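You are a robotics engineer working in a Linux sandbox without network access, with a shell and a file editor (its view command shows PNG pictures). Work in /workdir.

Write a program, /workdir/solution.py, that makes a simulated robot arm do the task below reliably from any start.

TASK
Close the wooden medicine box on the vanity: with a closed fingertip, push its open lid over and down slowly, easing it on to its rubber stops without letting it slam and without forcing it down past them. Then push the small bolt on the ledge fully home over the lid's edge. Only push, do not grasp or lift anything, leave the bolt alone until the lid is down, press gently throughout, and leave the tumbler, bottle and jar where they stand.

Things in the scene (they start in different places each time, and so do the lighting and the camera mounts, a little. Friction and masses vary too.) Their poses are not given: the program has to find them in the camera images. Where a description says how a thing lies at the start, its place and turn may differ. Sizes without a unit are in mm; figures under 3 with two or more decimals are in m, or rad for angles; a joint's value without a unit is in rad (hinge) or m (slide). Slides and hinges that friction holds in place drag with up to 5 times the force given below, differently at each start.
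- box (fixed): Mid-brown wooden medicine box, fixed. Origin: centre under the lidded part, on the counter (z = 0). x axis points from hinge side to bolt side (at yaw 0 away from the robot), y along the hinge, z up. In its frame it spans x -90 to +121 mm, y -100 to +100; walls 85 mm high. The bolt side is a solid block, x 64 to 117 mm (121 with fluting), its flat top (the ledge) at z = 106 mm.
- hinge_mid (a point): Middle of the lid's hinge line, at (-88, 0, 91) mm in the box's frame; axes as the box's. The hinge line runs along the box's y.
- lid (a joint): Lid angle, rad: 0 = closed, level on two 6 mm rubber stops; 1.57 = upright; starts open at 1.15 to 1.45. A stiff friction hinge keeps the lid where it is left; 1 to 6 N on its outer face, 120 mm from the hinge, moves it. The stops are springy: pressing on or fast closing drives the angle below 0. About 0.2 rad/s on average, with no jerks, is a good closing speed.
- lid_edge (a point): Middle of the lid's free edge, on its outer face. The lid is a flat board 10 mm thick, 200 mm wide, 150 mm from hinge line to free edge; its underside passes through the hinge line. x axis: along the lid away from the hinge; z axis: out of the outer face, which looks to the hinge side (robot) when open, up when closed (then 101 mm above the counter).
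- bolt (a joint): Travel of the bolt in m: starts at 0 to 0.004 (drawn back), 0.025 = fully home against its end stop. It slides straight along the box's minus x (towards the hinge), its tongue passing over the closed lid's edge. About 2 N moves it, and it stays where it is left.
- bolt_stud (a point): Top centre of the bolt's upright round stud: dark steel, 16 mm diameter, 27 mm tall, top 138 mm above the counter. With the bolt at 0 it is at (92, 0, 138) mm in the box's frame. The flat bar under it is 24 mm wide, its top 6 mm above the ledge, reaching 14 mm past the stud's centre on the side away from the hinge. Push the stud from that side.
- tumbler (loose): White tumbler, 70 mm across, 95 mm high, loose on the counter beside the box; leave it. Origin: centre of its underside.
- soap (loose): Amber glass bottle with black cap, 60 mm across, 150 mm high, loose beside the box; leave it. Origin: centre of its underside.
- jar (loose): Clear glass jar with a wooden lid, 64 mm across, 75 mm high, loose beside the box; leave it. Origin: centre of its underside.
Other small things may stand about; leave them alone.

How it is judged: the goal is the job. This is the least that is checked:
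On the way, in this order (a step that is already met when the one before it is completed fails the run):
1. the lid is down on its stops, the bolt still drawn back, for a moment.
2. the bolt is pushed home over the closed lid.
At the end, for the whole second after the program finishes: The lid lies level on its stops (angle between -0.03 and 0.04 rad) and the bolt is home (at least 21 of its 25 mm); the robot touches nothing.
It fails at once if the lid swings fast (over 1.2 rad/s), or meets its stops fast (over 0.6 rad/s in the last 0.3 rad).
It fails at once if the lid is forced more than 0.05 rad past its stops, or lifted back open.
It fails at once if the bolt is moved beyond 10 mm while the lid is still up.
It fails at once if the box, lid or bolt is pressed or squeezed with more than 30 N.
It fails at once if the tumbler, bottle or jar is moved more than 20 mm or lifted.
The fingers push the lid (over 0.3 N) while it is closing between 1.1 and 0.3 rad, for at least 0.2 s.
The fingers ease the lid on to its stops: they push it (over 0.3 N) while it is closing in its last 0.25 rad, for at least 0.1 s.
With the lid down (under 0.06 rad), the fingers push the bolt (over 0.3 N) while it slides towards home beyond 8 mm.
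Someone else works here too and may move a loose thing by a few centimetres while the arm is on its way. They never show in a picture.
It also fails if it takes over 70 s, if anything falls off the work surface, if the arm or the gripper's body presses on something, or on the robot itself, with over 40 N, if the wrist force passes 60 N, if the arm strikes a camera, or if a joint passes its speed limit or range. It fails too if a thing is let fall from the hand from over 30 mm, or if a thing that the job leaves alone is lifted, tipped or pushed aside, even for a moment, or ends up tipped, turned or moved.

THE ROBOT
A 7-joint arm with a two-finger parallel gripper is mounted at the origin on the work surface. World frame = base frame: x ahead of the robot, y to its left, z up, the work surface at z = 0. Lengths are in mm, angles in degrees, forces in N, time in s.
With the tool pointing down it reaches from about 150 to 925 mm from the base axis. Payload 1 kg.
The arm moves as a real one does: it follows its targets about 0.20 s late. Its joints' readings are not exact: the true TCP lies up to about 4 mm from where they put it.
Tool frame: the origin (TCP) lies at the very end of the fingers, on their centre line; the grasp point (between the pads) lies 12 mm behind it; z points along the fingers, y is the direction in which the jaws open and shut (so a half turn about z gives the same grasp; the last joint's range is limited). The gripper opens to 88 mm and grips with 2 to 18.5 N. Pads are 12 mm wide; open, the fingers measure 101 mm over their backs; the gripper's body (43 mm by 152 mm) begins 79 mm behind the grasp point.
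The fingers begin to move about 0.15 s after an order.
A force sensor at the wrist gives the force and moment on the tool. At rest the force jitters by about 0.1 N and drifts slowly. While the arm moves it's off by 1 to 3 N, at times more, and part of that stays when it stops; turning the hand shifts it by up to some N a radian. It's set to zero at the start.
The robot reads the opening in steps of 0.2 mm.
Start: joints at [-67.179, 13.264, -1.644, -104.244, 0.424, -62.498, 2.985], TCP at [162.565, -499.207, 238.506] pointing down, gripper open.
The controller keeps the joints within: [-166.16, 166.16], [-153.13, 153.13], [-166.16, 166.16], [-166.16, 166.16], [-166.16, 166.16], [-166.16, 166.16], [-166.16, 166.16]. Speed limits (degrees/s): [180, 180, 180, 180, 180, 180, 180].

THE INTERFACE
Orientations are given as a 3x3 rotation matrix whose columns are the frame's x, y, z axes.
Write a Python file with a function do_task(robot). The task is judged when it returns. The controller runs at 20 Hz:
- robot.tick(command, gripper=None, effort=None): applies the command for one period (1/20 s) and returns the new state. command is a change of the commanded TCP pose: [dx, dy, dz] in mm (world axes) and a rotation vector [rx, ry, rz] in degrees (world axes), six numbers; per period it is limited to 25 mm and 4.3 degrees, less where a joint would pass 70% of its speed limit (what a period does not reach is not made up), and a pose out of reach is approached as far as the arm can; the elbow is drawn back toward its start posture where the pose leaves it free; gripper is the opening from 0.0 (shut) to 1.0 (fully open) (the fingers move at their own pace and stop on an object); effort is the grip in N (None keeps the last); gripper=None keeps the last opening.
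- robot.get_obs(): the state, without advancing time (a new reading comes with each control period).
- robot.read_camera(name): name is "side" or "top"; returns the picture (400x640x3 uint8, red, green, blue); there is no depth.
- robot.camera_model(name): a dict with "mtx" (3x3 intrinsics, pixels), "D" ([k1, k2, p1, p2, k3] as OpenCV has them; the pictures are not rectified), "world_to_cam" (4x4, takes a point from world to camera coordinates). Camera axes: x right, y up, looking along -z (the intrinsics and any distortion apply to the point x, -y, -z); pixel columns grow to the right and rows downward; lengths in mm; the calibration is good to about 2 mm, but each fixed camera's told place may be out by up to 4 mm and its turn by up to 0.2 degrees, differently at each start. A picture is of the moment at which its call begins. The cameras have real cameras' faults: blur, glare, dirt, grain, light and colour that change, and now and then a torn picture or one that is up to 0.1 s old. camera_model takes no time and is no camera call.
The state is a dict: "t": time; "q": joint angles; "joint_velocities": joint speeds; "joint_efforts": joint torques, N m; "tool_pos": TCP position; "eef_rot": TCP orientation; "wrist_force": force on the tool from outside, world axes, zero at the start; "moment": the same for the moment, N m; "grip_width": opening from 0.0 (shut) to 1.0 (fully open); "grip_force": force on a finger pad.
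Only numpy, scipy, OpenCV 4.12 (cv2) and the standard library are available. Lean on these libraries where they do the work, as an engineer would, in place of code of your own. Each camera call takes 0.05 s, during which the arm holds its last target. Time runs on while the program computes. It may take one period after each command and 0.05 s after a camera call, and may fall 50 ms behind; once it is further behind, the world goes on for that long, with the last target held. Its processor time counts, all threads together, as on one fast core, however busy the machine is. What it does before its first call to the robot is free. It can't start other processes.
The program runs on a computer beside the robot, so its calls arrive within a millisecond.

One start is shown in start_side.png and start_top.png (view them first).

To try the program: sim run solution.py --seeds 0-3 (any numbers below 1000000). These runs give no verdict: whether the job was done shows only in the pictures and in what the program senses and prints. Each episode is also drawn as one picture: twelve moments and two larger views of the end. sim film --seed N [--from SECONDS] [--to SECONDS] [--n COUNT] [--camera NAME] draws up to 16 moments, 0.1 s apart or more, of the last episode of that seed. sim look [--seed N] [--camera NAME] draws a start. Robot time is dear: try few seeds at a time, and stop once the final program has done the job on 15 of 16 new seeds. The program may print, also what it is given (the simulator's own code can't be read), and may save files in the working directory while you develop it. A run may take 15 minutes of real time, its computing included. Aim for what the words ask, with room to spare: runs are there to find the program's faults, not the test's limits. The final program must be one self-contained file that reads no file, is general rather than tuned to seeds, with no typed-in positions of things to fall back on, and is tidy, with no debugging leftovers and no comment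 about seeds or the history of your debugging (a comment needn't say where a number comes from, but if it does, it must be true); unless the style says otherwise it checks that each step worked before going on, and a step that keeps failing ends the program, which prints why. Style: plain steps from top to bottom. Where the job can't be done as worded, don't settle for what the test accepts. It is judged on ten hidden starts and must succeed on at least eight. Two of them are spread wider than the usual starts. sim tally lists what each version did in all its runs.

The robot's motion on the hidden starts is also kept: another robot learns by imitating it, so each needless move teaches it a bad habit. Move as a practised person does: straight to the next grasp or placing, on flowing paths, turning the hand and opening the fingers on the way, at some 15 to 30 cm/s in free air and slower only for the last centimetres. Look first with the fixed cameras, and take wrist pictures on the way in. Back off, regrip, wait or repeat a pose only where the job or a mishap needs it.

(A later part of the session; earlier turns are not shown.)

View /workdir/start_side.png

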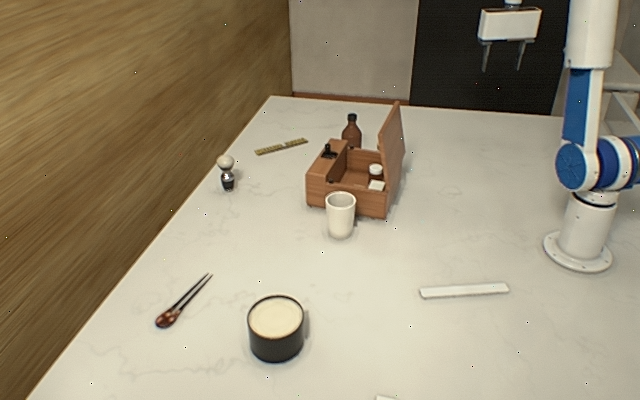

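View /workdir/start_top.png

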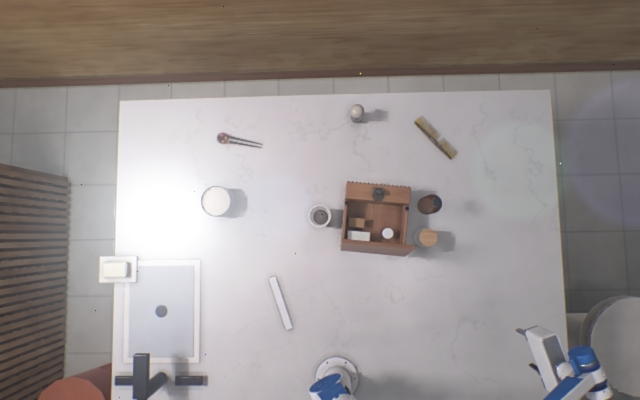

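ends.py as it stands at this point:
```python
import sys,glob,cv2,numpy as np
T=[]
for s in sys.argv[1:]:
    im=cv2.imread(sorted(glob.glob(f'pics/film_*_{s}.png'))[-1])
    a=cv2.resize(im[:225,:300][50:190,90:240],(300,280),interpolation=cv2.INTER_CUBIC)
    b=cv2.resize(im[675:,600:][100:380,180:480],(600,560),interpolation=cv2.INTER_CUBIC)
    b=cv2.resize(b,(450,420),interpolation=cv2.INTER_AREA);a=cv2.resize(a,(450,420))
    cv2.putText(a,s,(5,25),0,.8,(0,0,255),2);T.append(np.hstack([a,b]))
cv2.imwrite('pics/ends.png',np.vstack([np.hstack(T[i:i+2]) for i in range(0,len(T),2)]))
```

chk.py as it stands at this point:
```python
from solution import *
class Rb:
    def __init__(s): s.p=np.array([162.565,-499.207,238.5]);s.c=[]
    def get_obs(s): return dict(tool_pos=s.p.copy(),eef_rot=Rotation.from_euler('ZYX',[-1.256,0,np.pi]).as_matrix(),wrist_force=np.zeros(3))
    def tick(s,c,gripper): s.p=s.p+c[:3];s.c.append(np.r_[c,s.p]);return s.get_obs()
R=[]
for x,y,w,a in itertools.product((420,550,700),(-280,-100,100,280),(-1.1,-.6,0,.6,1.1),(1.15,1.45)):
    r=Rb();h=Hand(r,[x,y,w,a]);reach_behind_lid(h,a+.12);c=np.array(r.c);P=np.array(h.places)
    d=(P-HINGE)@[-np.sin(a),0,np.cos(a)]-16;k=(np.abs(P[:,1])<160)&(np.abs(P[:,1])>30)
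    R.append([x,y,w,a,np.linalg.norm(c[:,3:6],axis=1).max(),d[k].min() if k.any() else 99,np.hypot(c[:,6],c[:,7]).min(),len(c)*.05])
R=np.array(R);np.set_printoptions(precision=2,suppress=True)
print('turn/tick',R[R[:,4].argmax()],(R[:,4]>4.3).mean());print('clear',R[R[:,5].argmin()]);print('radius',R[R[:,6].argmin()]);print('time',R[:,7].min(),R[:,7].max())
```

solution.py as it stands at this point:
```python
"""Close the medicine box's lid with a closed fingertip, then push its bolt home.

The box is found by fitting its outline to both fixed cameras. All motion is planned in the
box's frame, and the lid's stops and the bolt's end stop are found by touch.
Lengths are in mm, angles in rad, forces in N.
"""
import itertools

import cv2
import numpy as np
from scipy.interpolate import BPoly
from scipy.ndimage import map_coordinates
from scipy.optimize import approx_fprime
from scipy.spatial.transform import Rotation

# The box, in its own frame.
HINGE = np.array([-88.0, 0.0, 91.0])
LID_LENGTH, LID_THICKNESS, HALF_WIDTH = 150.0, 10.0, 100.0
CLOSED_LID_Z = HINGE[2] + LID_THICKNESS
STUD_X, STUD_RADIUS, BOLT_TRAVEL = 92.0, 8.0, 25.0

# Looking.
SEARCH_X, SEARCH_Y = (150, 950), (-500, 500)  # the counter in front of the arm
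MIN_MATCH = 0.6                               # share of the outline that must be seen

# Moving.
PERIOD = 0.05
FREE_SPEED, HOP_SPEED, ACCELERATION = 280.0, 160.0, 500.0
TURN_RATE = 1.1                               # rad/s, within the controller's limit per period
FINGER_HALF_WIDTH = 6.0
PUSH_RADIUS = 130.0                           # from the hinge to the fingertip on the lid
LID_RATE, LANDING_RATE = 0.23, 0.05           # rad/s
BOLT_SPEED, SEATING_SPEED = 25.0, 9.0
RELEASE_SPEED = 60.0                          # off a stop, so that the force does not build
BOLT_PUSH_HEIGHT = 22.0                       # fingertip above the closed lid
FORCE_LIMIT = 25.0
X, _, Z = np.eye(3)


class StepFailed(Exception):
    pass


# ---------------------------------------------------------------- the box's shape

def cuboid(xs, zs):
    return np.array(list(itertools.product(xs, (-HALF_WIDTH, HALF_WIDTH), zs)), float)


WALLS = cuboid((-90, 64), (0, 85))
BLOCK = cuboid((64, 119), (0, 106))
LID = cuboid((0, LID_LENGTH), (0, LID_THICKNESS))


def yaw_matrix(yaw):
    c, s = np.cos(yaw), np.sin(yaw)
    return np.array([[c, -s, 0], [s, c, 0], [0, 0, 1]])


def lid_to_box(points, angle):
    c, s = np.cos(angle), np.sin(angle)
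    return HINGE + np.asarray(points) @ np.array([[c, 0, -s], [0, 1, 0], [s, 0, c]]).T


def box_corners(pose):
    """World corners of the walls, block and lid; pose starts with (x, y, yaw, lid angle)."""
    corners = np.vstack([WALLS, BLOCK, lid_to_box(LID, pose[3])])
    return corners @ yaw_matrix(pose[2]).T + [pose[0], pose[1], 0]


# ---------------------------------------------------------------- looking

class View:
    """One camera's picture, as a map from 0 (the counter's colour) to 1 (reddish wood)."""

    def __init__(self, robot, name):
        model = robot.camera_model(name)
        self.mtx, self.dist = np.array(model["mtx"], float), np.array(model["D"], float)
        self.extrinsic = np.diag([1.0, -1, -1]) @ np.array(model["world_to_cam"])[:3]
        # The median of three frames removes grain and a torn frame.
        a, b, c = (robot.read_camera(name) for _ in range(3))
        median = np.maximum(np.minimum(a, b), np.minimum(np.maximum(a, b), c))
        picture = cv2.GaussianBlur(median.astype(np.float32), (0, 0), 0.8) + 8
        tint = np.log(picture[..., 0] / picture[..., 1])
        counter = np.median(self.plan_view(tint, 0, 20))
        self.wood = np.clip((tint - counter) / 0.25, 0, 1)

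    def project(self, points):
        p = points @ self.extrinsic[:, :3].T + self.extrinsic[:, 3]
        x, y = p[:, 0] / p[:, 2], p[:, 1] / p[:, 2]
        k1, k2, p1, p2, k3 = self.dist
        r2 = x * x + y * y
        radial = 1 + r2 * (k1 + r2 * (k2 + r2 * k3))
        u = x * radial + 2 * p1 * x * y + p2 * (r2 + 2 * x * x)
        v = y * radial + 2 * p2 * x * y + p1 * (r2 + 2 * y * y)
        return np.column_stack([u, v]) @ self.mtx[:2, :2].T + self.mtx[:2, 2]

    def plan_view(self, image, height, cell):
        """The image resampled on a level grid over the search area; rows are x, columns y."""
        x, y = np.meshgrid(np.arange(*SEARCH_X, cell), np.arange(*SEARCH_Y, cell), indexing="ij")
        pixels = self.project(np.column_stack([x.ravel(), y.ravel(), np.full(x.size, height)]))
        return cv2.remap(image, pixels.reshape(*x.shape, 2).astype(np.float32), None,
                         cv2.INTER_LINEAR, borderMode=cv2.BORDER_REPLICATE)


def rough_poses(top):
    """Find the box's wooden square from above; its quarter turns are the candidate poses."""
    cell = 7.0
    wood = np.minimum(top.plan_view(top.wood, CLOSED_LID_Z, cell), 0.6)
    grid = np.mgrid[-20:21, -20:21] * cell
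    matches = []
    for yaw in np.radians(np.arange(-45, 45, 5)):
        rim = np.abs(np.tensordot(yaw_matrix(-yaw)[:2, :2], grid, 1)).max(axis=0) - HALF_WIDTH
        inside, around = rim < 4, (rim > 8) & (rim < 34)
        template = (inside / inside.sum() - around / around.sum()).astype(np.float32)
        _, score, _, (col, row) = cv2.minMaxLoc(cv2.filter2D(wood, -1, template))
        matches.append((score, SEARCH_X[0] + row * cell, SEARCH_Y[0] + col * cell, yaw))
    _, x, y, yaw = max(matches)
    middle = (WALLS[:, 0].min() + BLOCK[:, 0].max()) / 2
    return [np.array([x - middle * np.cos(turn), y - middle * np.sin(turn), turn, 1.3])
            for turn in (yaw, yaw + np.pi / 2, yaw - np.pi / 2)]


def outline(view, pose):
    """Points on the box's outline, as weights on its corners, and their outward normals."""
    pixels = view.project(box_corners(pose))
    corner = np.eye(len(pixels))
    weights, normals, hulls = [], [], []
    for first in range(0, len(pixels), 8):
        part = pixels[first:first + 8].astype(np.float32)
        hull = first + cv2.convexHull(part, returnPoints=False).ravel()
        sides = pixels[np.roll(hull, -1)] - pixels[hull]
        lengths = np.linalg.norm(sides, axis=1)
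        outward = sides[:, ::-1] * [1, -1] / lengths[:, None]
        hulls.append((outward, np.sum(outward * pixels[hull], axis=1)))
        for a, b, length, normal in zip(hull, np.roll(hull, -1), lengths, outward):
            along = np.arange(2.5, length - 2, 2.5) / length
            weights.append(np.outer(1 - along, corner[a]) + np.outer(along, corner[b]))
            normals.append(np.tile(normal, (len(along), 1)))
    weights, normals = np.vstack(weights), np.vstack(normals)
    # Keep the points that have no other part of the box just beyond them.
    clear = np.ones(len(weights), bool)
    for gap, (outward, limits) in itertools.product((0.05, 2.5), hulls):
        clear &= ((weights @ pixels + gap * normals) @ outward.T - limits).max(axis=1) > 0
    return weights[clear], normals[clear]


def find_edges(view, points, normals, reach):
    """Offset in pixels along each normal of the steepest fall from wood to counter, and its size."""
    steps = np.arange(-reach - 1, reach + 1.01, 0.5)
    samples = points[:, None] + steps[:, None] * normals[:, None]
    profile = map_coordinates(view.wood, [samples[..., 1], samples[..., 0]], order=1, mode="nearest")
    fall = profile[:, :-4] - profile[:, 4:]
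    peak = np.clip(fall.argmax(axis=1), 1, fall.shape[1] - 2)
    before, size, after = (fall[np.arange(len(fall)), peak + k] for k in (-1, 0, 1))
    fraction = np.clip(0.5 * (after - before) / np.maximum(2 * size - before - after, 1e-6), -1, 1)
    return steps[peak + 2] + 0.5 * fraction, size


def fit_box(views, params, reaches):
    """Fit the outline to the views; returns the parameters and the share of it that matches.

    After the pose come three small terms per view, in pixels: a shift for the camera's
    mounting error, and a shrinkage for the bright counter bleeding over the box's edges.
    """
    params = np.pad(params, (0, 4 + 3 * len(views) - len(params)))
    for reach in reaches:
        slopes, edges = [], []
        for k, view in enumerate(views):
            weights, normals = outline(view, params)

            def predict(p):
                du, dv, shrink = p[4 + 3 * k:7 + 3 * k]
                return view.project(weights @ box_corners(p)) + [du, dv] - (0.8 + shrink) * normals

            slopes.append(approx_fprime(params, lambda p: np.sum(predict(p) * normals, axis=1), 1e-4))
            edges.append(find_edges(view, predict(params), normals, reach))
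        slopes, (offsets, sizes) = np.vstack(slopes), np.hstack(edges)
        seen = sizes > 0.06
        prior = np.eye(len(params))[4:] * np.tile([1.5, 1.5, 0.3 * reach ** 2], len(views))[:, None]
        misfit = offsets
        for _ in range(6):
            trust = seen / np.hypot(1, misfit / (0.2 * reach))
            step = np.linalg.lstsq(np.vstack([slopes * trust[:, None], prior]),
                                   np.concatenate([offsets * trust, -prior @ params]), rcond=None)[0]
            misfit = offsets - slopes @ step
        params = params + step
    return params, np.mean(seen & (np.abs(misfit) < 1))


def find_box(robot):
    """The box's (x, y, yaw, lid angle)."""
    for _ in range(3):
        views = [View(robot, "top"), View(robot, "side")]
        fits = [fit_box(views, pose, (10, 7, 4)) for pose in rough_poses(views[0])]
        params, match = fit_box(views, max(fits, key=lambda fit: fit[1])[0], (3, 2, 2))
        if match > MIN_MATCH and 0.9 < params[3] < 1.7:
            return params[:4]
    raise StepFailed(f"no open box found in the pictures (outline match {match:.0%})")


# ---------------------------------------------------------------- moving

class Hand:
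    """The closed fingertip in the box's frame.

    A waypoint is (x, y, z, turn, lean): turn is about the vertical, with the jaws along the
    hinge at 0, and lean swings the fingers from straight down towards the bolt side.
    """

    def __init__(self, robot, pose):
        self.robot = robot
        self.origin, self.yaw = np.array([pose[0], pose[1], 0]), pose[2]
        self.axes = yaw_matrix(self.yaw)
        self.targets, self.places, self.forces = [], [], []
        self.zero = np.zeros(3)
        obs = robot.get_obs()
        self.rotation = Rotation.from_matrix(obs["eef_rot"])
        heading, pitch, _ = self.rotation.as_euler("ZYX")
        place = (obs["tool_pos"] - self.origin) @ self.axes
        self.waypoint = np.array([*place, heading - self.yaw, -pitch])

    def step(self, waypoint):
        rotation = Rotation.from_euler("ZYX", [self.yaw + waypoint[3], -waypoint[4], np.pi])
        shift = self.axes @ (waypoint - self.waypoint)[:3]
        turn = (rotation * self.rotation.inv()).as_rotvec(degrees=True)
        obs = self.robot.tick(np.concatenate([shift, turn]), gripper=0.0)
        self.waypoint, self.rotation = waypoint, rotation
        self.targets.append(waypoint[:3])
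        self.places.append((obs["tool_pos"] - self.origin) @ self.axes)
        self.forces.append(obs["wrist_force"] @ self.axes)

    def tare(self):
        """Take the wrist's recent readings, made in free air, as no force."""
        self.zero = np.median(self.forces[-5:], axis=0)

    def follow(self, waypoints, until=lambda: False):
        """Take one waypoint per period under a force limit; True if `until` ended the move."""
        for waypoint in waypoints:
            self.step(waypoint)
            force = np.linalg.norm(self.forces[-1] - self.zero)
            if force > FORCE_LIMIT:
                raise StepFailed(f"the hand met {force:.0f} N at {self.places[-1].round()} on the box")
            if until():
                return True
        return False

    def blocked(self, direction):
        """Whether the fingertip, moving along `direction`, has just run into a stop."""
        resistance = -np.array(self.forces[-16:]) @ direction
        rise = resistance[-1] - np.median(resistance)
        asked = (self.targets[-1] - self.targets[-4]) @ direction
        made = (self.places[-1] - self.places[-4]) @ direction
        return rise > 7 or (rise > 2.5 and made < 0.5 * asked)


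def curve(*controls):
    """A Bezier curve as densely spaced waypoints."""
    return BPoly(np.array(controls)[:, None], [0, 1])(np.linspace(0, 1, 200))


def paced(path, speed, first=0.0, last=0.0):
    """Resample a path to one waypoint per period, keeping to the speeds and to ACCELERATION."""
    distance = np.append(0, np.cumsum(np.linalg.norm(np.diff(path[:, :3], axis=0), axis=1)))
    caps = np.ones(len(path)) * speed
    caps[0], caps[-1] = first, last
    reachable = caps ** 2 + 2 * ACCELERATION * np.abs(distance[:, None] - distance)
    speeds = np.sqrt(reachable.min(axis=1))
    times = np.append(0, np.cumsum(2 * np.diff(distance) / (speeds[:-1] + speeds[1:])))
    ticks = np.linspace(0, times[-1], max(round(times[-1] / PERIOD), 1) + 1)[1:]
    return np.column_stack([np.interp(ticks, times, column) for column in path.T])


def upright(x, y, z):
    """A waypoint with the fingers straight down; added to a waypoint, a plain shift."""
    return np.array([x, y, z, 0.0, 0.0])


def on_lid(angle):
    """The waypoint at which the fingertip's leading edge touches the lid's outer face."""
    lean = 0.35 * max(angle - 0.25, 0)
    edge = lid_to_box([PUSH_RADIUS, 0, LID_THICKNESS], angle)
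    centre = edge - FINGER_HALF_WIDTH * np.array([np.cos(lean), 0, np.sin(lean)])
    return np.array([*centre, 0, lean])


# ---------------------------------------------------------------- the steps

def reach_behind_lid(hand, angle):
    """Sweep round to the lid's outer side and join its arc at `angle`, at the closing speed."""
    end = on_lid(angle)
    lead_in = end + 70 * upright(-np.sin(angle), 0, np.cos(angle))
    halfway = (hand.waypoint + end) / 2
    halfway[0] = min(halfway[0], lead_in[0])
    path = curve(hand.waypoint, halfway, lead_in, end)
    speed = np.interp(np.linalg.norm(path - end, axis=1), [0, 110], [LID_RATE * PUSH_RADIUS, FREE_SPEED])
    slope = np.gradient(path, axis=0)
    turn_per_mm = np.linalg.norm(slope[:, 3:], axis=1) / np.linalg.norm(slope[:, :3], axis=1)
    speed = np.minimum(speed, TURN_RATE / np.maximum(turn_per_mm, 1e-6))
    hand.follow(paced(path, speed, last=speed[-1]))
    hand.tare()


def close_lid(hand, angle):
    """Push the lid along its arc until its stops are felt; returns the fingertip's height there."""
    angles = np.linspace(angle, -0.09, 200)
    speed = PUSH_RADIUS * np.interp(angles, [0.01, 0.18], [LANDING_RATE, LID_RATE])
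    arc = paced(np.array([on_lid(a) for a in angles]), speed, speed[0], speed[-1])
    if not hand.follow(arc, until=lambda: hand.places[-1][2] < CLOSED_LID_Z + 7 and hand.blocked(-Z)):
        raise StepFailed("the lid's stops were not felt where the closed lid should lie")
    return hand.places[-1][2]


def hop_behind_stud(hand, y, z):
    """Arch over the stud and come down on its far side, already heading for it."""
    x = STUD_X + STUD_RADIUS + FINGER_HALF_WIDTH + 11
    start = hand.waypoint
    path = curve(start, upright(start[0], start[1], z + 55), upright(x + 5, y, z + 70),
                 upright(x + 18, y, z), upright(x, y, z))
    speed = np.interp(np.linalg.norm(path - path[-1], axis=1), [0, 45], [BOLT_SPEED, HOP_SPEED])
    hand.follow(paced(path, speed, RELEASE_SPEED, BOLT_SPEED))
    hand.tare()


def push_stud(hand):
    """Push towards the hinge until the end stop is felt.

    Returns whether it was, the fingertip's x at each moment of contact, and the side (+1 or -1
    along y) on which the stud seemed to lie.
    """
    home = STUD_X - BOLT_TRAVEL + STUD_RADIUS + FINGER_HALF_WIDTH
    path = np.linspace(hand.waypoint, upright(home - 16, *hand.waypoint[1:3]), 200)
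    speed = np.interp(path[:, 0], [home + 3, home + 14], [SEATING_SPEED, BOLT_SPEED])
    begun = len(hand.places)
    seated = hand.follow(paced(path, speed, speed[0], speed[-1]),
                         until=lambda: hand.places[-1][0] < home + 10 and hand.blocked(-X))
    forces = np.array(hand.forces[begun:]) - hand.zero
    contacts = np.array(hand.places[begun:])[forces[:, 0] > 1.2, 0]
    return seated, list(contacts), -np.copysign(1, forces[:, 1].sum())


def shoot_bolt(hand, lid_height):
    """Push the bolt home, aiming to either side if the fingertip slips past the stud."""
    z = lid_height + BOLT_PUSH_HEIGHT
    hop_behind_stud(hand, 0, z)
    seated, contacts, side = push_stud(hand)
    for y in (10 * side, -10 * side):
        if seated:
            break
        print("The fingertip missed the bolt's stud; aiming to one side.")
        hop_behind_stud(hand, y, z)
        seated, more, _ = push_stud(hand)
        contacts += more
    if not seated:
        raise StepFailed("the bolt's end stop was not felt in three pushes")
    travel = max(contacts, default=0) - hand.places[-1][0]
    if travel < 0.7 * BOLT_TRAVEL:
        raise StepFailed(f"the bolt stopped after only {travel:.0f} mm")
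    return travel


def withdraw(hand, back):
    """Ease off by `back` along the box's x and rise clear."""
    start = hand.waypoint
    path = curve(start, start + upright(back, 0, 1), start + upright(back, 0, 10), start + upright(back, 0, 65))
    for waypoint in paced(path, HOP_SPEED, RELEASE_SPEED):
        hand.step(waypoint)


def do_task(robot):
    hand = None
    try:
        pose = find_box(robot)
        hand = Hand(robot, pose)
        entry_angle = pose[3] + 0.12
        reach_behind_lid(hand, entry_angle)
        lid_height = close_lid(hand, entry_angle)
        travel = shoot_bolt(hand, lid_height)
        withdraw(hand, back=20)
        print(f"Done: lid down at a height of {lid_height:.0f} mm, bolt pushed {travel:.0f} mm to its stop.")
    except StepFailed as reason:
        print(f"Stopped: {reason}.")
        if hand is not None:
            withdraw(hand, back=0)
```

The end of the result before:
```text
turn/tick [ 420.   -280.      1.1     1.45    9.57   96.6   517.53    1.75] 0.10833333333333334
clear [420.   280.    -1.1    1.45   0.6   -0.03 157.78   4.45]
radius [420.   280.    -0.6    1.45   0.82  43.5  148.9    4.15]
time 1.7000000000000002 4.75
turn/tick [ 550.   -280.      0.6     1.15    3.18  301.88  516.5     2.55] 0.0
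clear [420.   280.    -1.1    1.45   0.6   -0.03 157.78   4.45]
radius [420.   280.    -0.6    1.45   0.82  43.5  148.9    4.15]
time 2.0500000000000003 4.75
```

```bash
cd /workdir; sed -i 's/<160/<120/; s/(420,550,700),(-280,-100,100,280),(-1.1,-.6,0,.6,1.1)/(440,550,700),(-260,-100,100,260),(-1.,-.6,0,.6,1.)/' chk.py; python3 chk.py; python3 - <<'E'
s=open('solution.py').read()
s=s.replace("""    halfway = (hand.waypoint + end) / 2
    halfway[0] = min(halfway[0], lead_in[0])
    path = curve(hand.waypoint, halfway, lead_in, end)
""","""    via = (hand.waypoint + end) / 2
    if via[0] > lead_in[0]:  # a straight line would come at the lid's side edge
        via[:2] = lead_in[0] - 25, np.clip(via[1], -2 * HALF_WIDTH, 2 * HALF_WIDTH)
    path = curve(hand.waypoint, via, lead_in, end)
""")
open('solution.py','w').write(s)
E
python3 chk.py; cat >> chk.py <<'E'
print(R[np.argsort(R[:,5])[:8]]);print(R[np.argsort(R[:,6])[:8]])
E
python3 chk.py | tail -16
```

```text
turn/tick [ 440.   -260.      1.      1.15    3.17  120.26  502.25    2.75] 0.0
clear [440.   260.    -1.     1.45   0.62  34.41 160.31   4.35]
radius [440.   260.    -1.     1.45   0.62  34.41 160.31   4.35]
time 2.1 4.6000000000000005
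turn/tick [ 440.   -260.      1.      1.15    3.17  120.26  502.25    2.75] 0.0
clear [440.   260.    -1.     1.45   0.71  24.85 192.8    4.3 ]
radius [440.   260.    -0.6    1.45   1.07  49.71 192.17   4.1 ]
time 2.1 4.6000000000000005
[[440.   260.    -1.     1.45   0.71  24.85 192.8    4.3 ]
 [440.   260.    -1.     1.15   0.6   29.   208.52   4.2 ]
 [550.   260.    -1.     1.45   0.68  37.06 251.52   4.4 ]
 [440.   100.    -1.     1.45   0.79  37.54 210.13   3.75]
 [550.   260.    -1.     1.15   0.58  39.57 267.74   4.3 ]
 [440.   100.    -1.     1.15   0.67  40.6  230.44   3.65]
 [550.   100.    -1.     1.45   0.76  43.77 276.94   3.85]
 [700.   260.    -1.     1.45   0.65  44.18 321.28   4.6 ]]
[[440.   260.    -0.6    1.45   1.07  49.71 192.17   4.1 ]
 [440.   260.    -1.     1.45   0.71  24.85 192.8    4.3 ]
 [440.   260.    -1.     1.15   0.6   29.   208.52   4.2 ]
 [440.   100.    -1.     1.45   0.79  37.54 210.13   3.75]
 [440.   100.    -0.6    1.45   1.2   53.22 212.2    3.55]
 [440.   260.    -0.6    1.15   1.01  49.16 215.92   4.  ]
 [440.   100.    -1.     1.15   0.67  40.6  230.44   3.65]
 [440.   100.    -0.6    1.15   1.13  50.32 241.42   3.45]]
```

```bash
cd /workdir; cp solution.py dev.py; cat >> dev.py <<'E'

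def do_task(robot):
    h=Hand(robot,[440,260,-.8,1.45]);Q=[];t=robot.tick
    class W:
        def tick(s,*a,**k):
            o=t(*a,**k);Q.append(o['q']);return o
    h.robot=W();reach_behind_lid(h,1.57)
    for _ in range(8):h.step(h.waypoint)
    print(np.min(Q,0).round(),np.max(Q,0).round(),h.places[-1]-h.waypoint[:3],np.abs(h.forces).max(0))
E
sim run dev.py --seeds 0
```

```text
seed 0: ran (5.9 s)
  peaks (forces smoothed over 0.04 s; joint_speed as a share of its limit): {'wrist_N': 0.3, 'joint_speed': 0.53}
  printed:
    [ -67.  -39.   -2. -144.   -7.  -64.    3.] [ -16.   13.  112. -104.   13.  -57.  118.] [ 0.26406448 -0.31356526 -0.12511249] [2.11599467 3.39805207 3.56000431]
seed 0 drawn, picture: /workdir/pics/film_40_0.png
1 run
```

View /workdir/pics/film_40_0.png

```bash
cd /workdir; sim run solution.py --seeds 2000-2007 | grep -v -e drawn -e printed; python3 ends.py $(seq 2000 2007)
```

View /workdir/pics/ends.png

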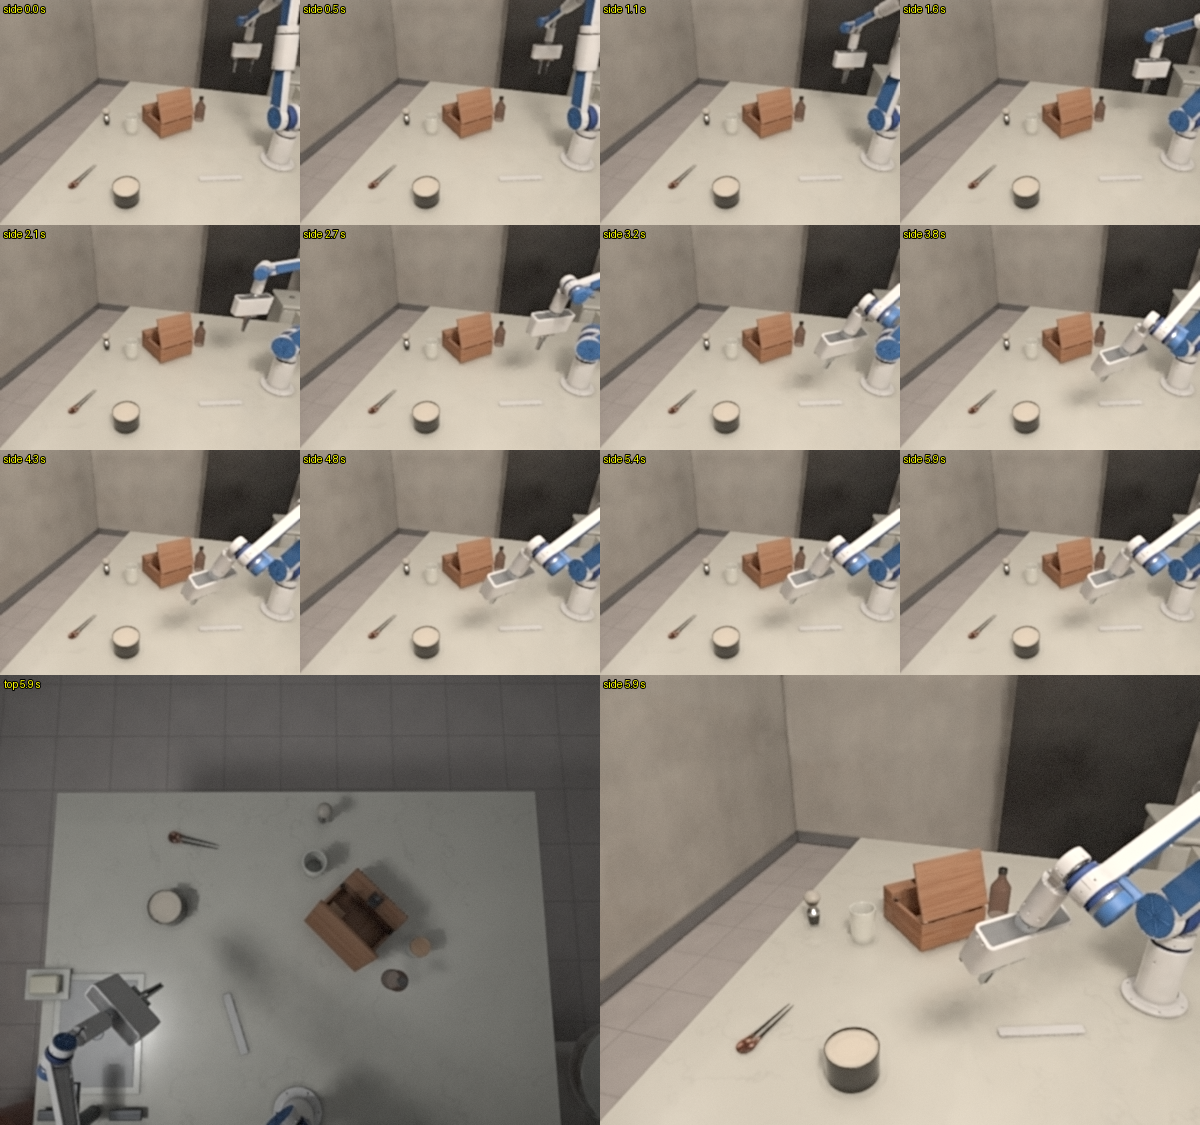

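```text
seed 2000: ran (16.55 s)
  peaks (forces smoothed over 0.04 s; joint_speed as a share of its limit): {'wrist_N': 12.97, 'joint_speed': 0.15}
    Done: lid down at a height of 102 mm, bolt pushed 23 mm to its stop.
seed 2001: ran (15.85 s)
  peaks (forces smoothed over 0.04 s; joint_speed as a share of its limit): {'wrist_N': 11.55, 'joint_speed': 0.13}
    Done: lid down at a height of 102 mm, bolt pushed 24 mm to its stop.
seed 2002: ran (17.0 s)
  peaks (forces smoothed over 0.04 s; joint_speed as a share of its limit): {'wrist_N': 10.45, 'joint_speed': 0.17}
    Done: lid down at a height of 102 mm, bolt pushed 24 mm to its stop.
seed 2003: ran (16.75 s)
  peaks (forces smoothed over 0.04 s; joint_speed as a share of its limit): {'wrist_N': 14.25, 'joint_speed': 0.19}
    Done: lid down at a height of 102 mm, bolt pushed 24 mm to its stop.
seed 2004: ran (16.1 s)
  peaks (forces smoothed over 0.04 s; joint_speed as a share of its limit): {'wrist_N': 14.28, 'joint_speed': 0.16}
    Done: lid down at a height of 102 mm, bolt pushed 22 mm to its stop.
seed 2005: ran (16.5 s)
  peaks (forces smoothed over 0.04 s; joint_speed as a share of its limit): {'wrist_N': 11.12, 'joint_speed': 0.14}
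    Done: lid down at a height of 102 mm, bolt pushed 22 mm to its stop.
seed 2006: ran (16.2 s)
  peaks (forces smoothed over 0.04 s; joint_speed as a share of its limit): {'wrist_N': 15.76, 'joint_speed': 0.15}
    Done: lid down at a height of 102 mm, bolt pushed 25 mm to its stop.
seed 2007: ran (16.35 s)
  peaks (forces smoothed over 0.04 s; joint_speed as a share of its limit): {'wrist_N': 14.38, 'joint_speed': 0.14}
    Done: lid down at a height of 102 mm, bolt pushed 24 mm to its stop.
8 run
```

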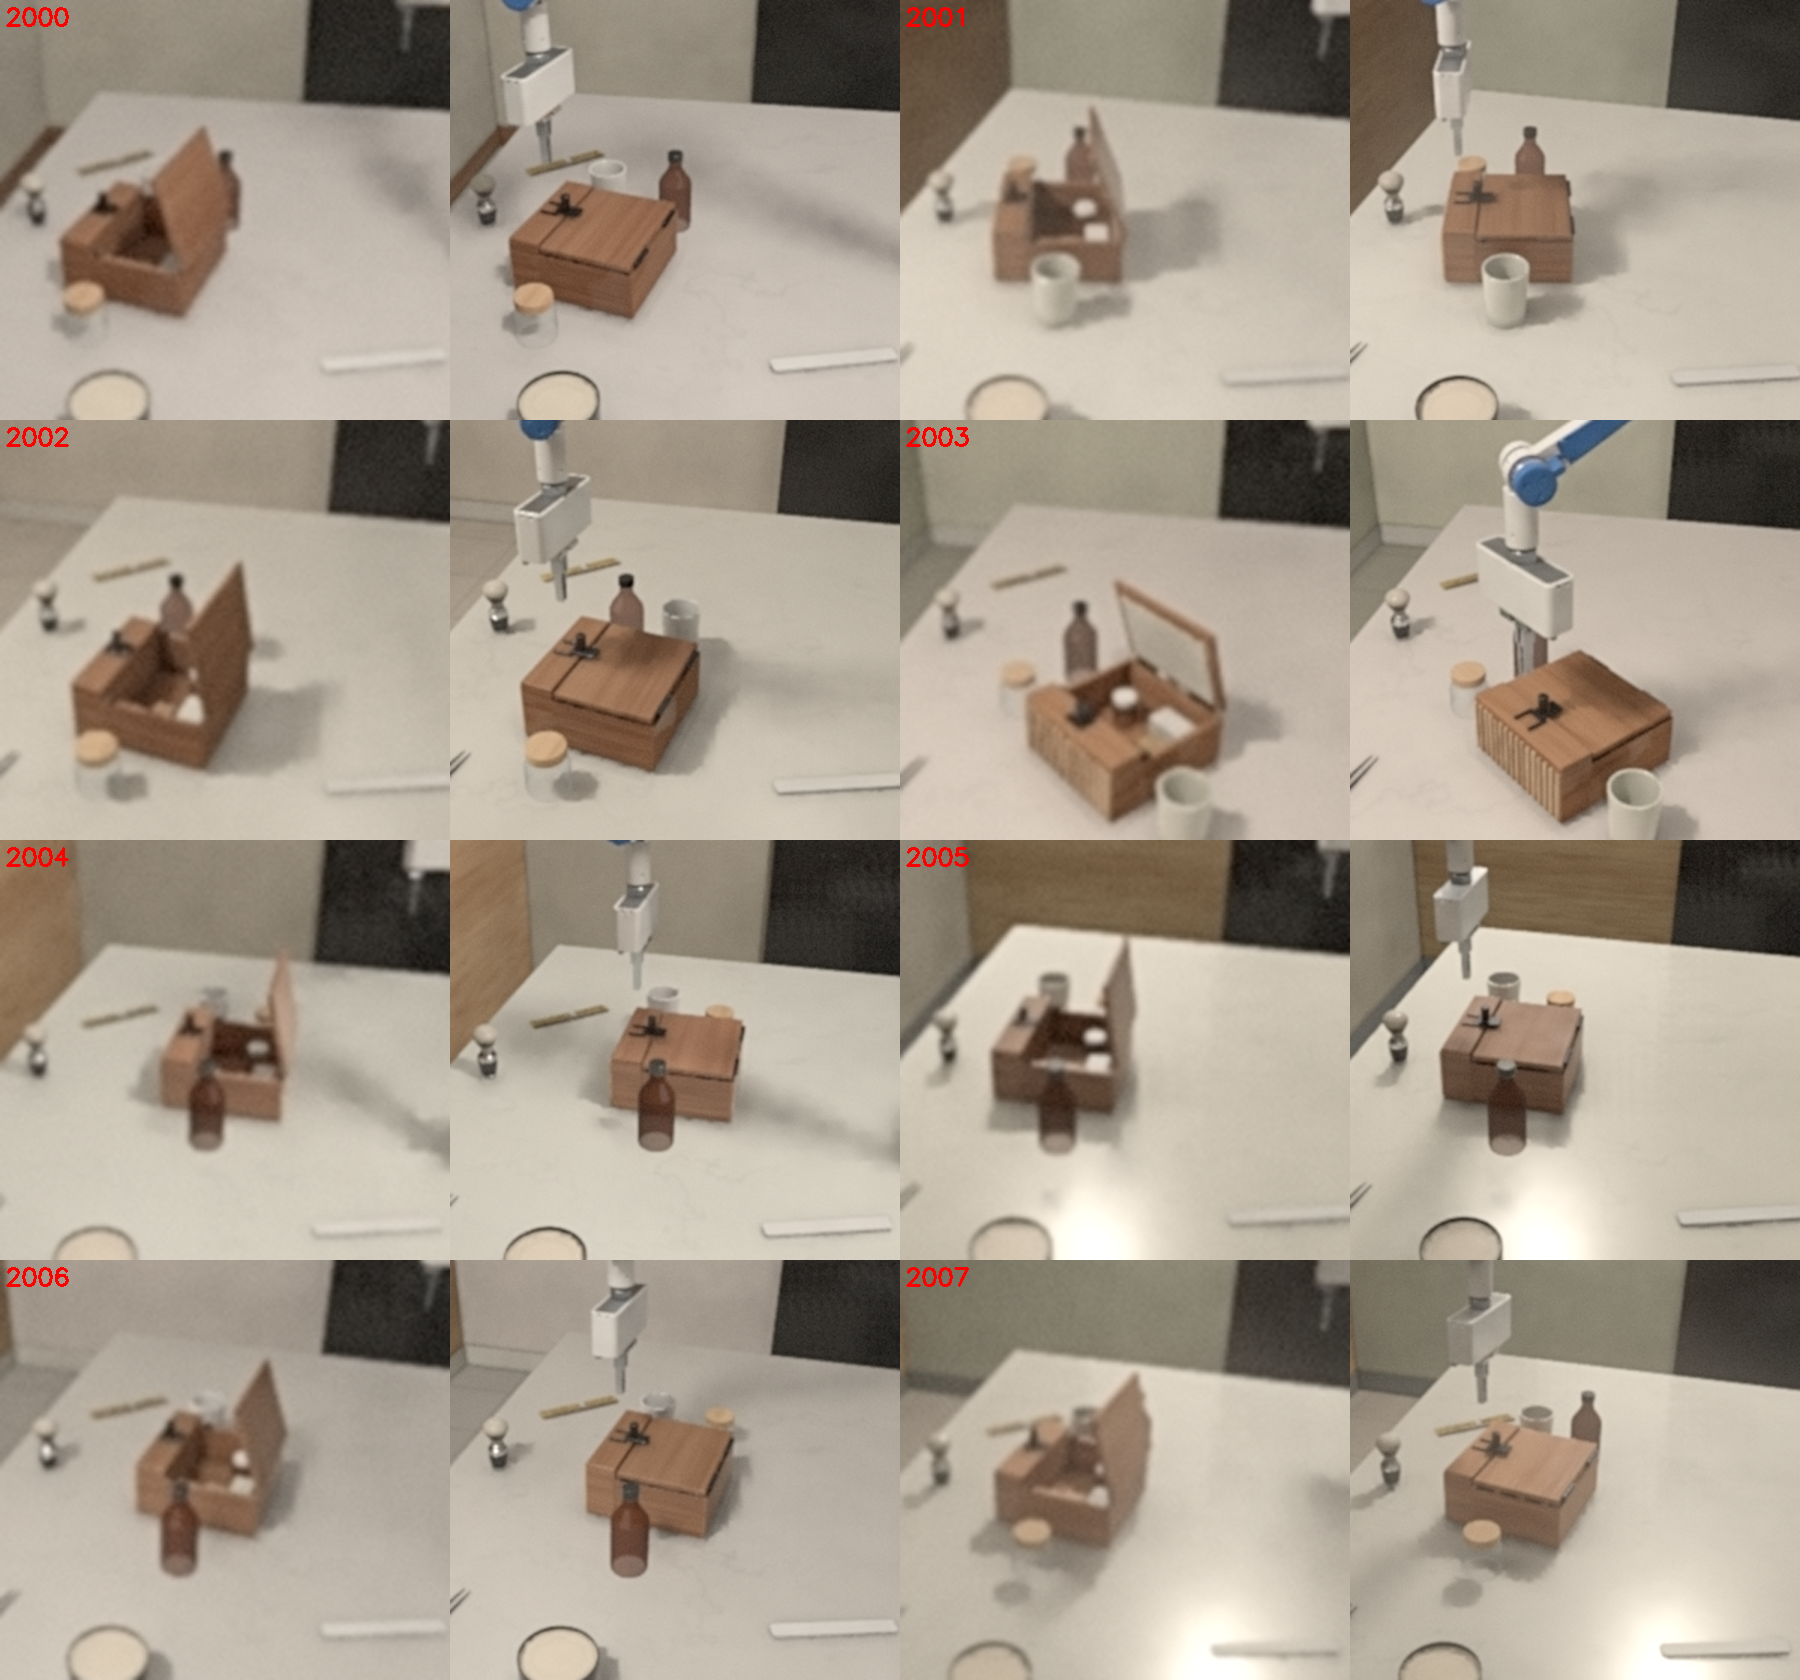

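```bash
cd /workdir; sim run solution.py --seeds 2008-2015 | grep -v -e drawn -e printed; python3 ends.py $(seq 2008 2015); sim tally solution.py | tail -20; sed -n '/^def reach_behind/,$p' solution.py
```

View /workdir/pics/ends.png

```text
seed 2008: ran (17.0 s)
  peaks (forces smoothed over 0.04 s; joint_speed as a share of its limit): {'wrist_N': 9.96, 'joint_speed': 0.16}
    Done: lid down at a height of 102 mm, bolt pushed 21 mm to its stop.
seed 2009: ran (16.9 s)
  peaks (forces smoothed over 0.04 s; joint_speed as a share of its limit): {'wrist_N': 12.12, 'joint_speed': 0.15}
    Done: lid down at a height of 102 mm, bolt pushed 22 mm to its stop.
seed 2010: ran (15.85 s)
  peaks (forces smoothed over 0.04 s; joint_speed as a share of its limit): {'wrist_N': 14.15, 'joint_speed': 0.15}
    Done: lid down at a height of 102 mm, bolt pushed 25 mm to its stop.
seed 2011: ran (16.05 s)
  peaks (forces smoothed over 0.04 s; joint_speed as a share of its limit): {'wrist_N': 9.52, 'joint_speed': 0.16}
    Done: lid down at a height of 102 mm, bolt pushed 24 mm to its stop.
seed 2012: ran (15.45 s)
  peaks (forces smoothed over 0.04 s; joint_speed as a share of its limit): {'wrist_N': 13.69, 'joint_speed': 0.16}
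    Done: lid down at a height of 102 mm, bolt pushed 23 mm to its stop.
seed 2013: ran (16.3 s)
  peaks (forces smoothed over 0.04 s; joint_speed as a share of its limit): {'wrist_N': 10.65, 'joint_speed': 0.14}
    Done: lid down at a height of 102 mm, bolt pushed 23 mm to its stop.
seed 2014: ran (14.95 s)
  peaks (forces smoothed over 0.04 s; joint_speed as a share of its limit): {'wrist_N': 11.35, 'joint_speed': 0.17}
    Done: lid down at a height of 102 mm, bolt pushed 23 mm to its stop.
seed 2015: ran (15.85 s)
  peaks (forces smoothed over 0.04 s; joint_speed as a share of its limit): {'wrist_N': 9.07, 'joint_speed': 0.19}
    Done: lid down at a height of 102 mm, bolt pushed 22 mm to its stop.
8 run
version 1, cap.py: 2 runs, on seeds 0-1; peak wrist force 0 N, highest fall 0 mm, largest shift of a thing to be left alone 0 mm
version 2, cap.py: 22 runs, on seeds 2-23; peak wrist force 0 N, highest fall 0 mm, largest shift of a thing to be left alone 0 mm
version 3, exp.py: 1 runs, on seeds 1; peak wrist force 19 N, highest fall 0 mm, largest shift of a thing to be left alone 0 mm
version 4, dev.py: 3 runs, on seeds 0,3,9; peak wrist force 18 N, highest fall 0 mm, largest shift of a thing to be left alone 0 mm
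version 5, dev.py: 1 runs, on seeds 3; peak wrist force 14 N, highest fall 0 mm, largest shift of a thing to be left alone 0 mm
version 6, dev.py: 1 runs, on seeds 4; peak wrist force 10 N, highest fall 0 mm, largest shift of a thing to be left alone 0 mm
version 7, dev.py: 1 runs, on seeds 5; peak wrist force 13 N, highest fall 0 mm, largest shift of a thing to be left alone 0 mm
version 8, solution.py: 8 runs, on seeds 1000-1007; peak wrist force 14 N, highest fall 0 mm, largest shift of a thing to be left alone 0 mm
version 9, dev.py: 1 runs, on seeds 0; peak wrist force 0 N, highest fall 0 mm, largest shift of a thing to be left alone 0 mm
version 10, solution.py as it stands: 16 runs, on seeds 2000-2015; peak wrist force 16 N, highest fall 0 mm, largest shift of a thing to be left alone 0 mm
def reach_behind_lid(hand, angle):
    """Sweep round to the lid's outer side and join its arc at `angle`, at the closing speed."""
    end = on_lid(angle)
    lead_in = end + 70 * upright(-np.sin(angle), 0, np.cos(angle))
    via = (hand.waypoint + end) / 2
    if via[0] > lead_in[0]:  # a straight line would come at the lid's side edge
        via[:2] = lead_in[0] - 25, np.clip(via[1], -2 * HALF_WIDTH, 2 * HALF_WIDTH)
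    path = curve(hand.waypoint, via, lead_in, end)
    speed = np.interp(np.linalg.norm(path - end, axis=1), [0, 110], [LID_RATE * PUSH_RADIUS, FREE_SPEED])
    slope = np.gradient(path, axis=0)
    turn_per_mm = np.linalg.norm(slope[:, 3:], axis=1) / np.linalg.norm(slope[:, :3], axis=1)
    speed = np.minimum(speed, TURN_RATE / np.maximum(turn_per_mm, 1e-6))
    hand.follow(paced(path, speed, last=speed[-1]))
    hand.tare()


def close_lid(hand, angle):
    """Push the lid along its arc until its stops are felt; returns the fingertip's height there."""
    angles = np.linspace(angle, -0.09, 200)
    speed = PUSH_RADIUS * np.interp(angles, [0.01, 0.18], [LANDING_RATE, LID_RATE])
    arc = paced(np.array([on_lid(a) for a in angles]), speed, speed[0], speed[-1])
    if not hand.follow(arc, until=lambda: hand.places[-1][2] < CLOSED_LID_Z + 7 and hand.blocked(-Z)):
        raise StepFailed("the lid's stops were not felt where the closed lid should lie")
    return hand.places[-1][2]


def hop_behind_stud(hand, y, z):
    """Arch over the stud and come down on its far side, already heading for it."""
    x = STUD_X + STUD_RADIUS + FINGER_HALF_WIDTH + 11
    start = hand.waypoint
    path = curve(start, upright(start[0], start[1], z + 55), upright(x + 5, y, z + 70),
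                 upright(x + 18, y, z), upright(x, y, z))
    speed = np.interp(np.linalg.norm(path - path[-1], axis=1), [0, 45], [BOLT_SPEED, HOP_SPEED])
    hand.follow(paced(path, speed, RELEASE_SPEED, BOLT_SPEED))
    hand.tare()


def push_stud(hand):
    """Push towards the hinge until the end stop is felt.

    Returns whether it was, the fingertip's x at each moment of contact, and the side (+1 or -1
    along y) on which the stud seemed to lie.
    """
    home = STUD_X - BOLT_TRAVEL + STUD_RADIUS + FINGER_HALF_WIDTH
    path = np.linspace(hand.waypoint, upright(home - 16, *hand.waypoint[1:3]), 200)
    speed = np.interp(path[:, 0], [home + 3, home + 14], [SEATING_SPEED, BOLT_SPEED])
    begun = len(hand.places)
    seated = hand.follow(paced(path, speed, speed[0], speed[-1]),
                         until=lambda: hand.places[-1][0] < home + 10 and hand.blocked(-X))
    forces = np.array(hand.forces[begun:]) - hand.zero
    contacts = np.array(hand.places[begun:])[forces[:, 0] > 1.2, 0]
    return seated, list(contacts), -np.copysign(1, forces[:, 1].sum())


def shoot_bolt(hand, lid_height):
    """Push the bolt home, aiming to either side if the fingertip slips past the stud."""
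    z = lid_height + BOLT_PUSH_HEIGHT
    hop_behind_stud(hand, 0, z)
    seated, contacts, side = push_stud(hand)
    for y in (10 * side, -10 * side):
        if seated:
            break
        print("The fingertip missed the bolt's stud; aiming to one side.")
        hop_behind_stud(hand, y, z)
        seated, more, _ = push_stud(hand)
        contacts += more
    if not seated:
        raise StepFailed("the bolt's end stop was not felt in three pushes")
    travel = max(contacts, default=0) - hand.places[-1][0]
    if travel < 0.7 * BOLT_TRAVEL:
        raise StepFailed(f"the bolt stopped after only {travel:.0f} mm")
    return travel


def withdraw(hand, back):
    """Ease off by `back` along the box's x and rise clear."""
    start = hand.waypoint
    path = curve(start, start + upright(back, 0, 1), start + upright(back, 0, 10), start + upright(back, 0, 65))
    for waypoint in paced(path, HOP_SPEED, RELEASE_SPEED):
        hand.step(waypoint)


def do_task(robot):
    hand = None
    try:
        pose = find_box(robot)
        hand = Hand(robot, pose)
        entry_angle = pose[3] + 0.12
        reach_behind_lid(hand, entry_angle)
        lid_height = close_lid(hand, entry_angle)
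        travel = shoot_bolt(hand, lid_height)
        withdraw(hand, back=20)
        print(f"Done: lid down at a height of {lid_height:.0f} mm, bolt pushed {travel:.0f} mm to its stop.")
    except StepFailed as reason:
        print(f"Stopped: {reason}.")
        if hand is not None:
            withdraw(hand, back=0)
```

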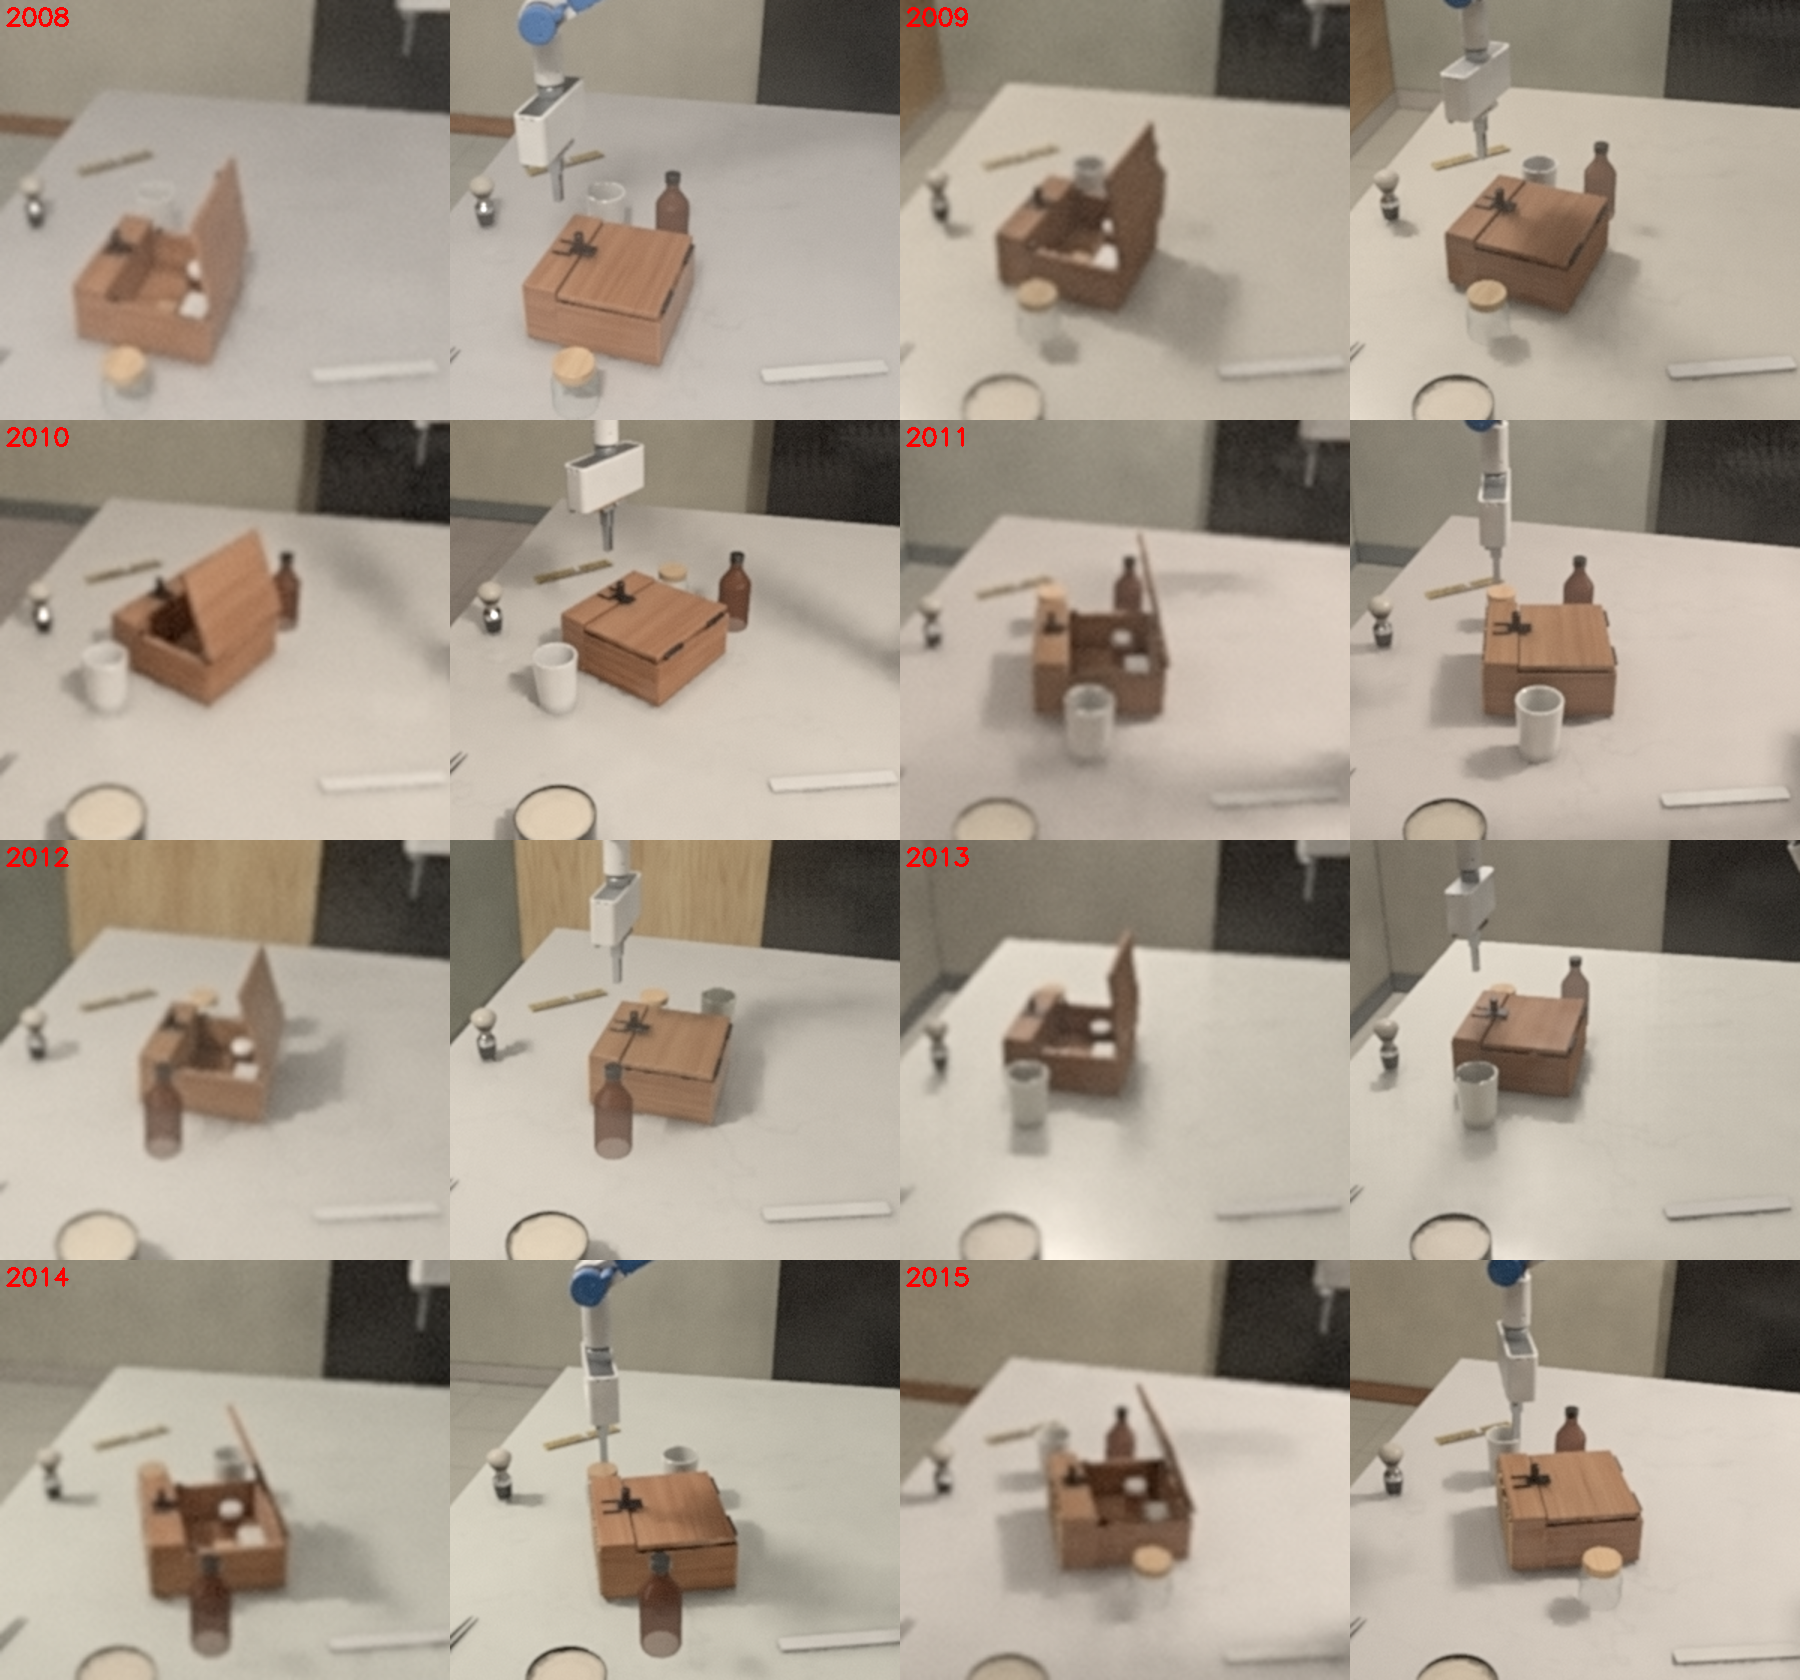

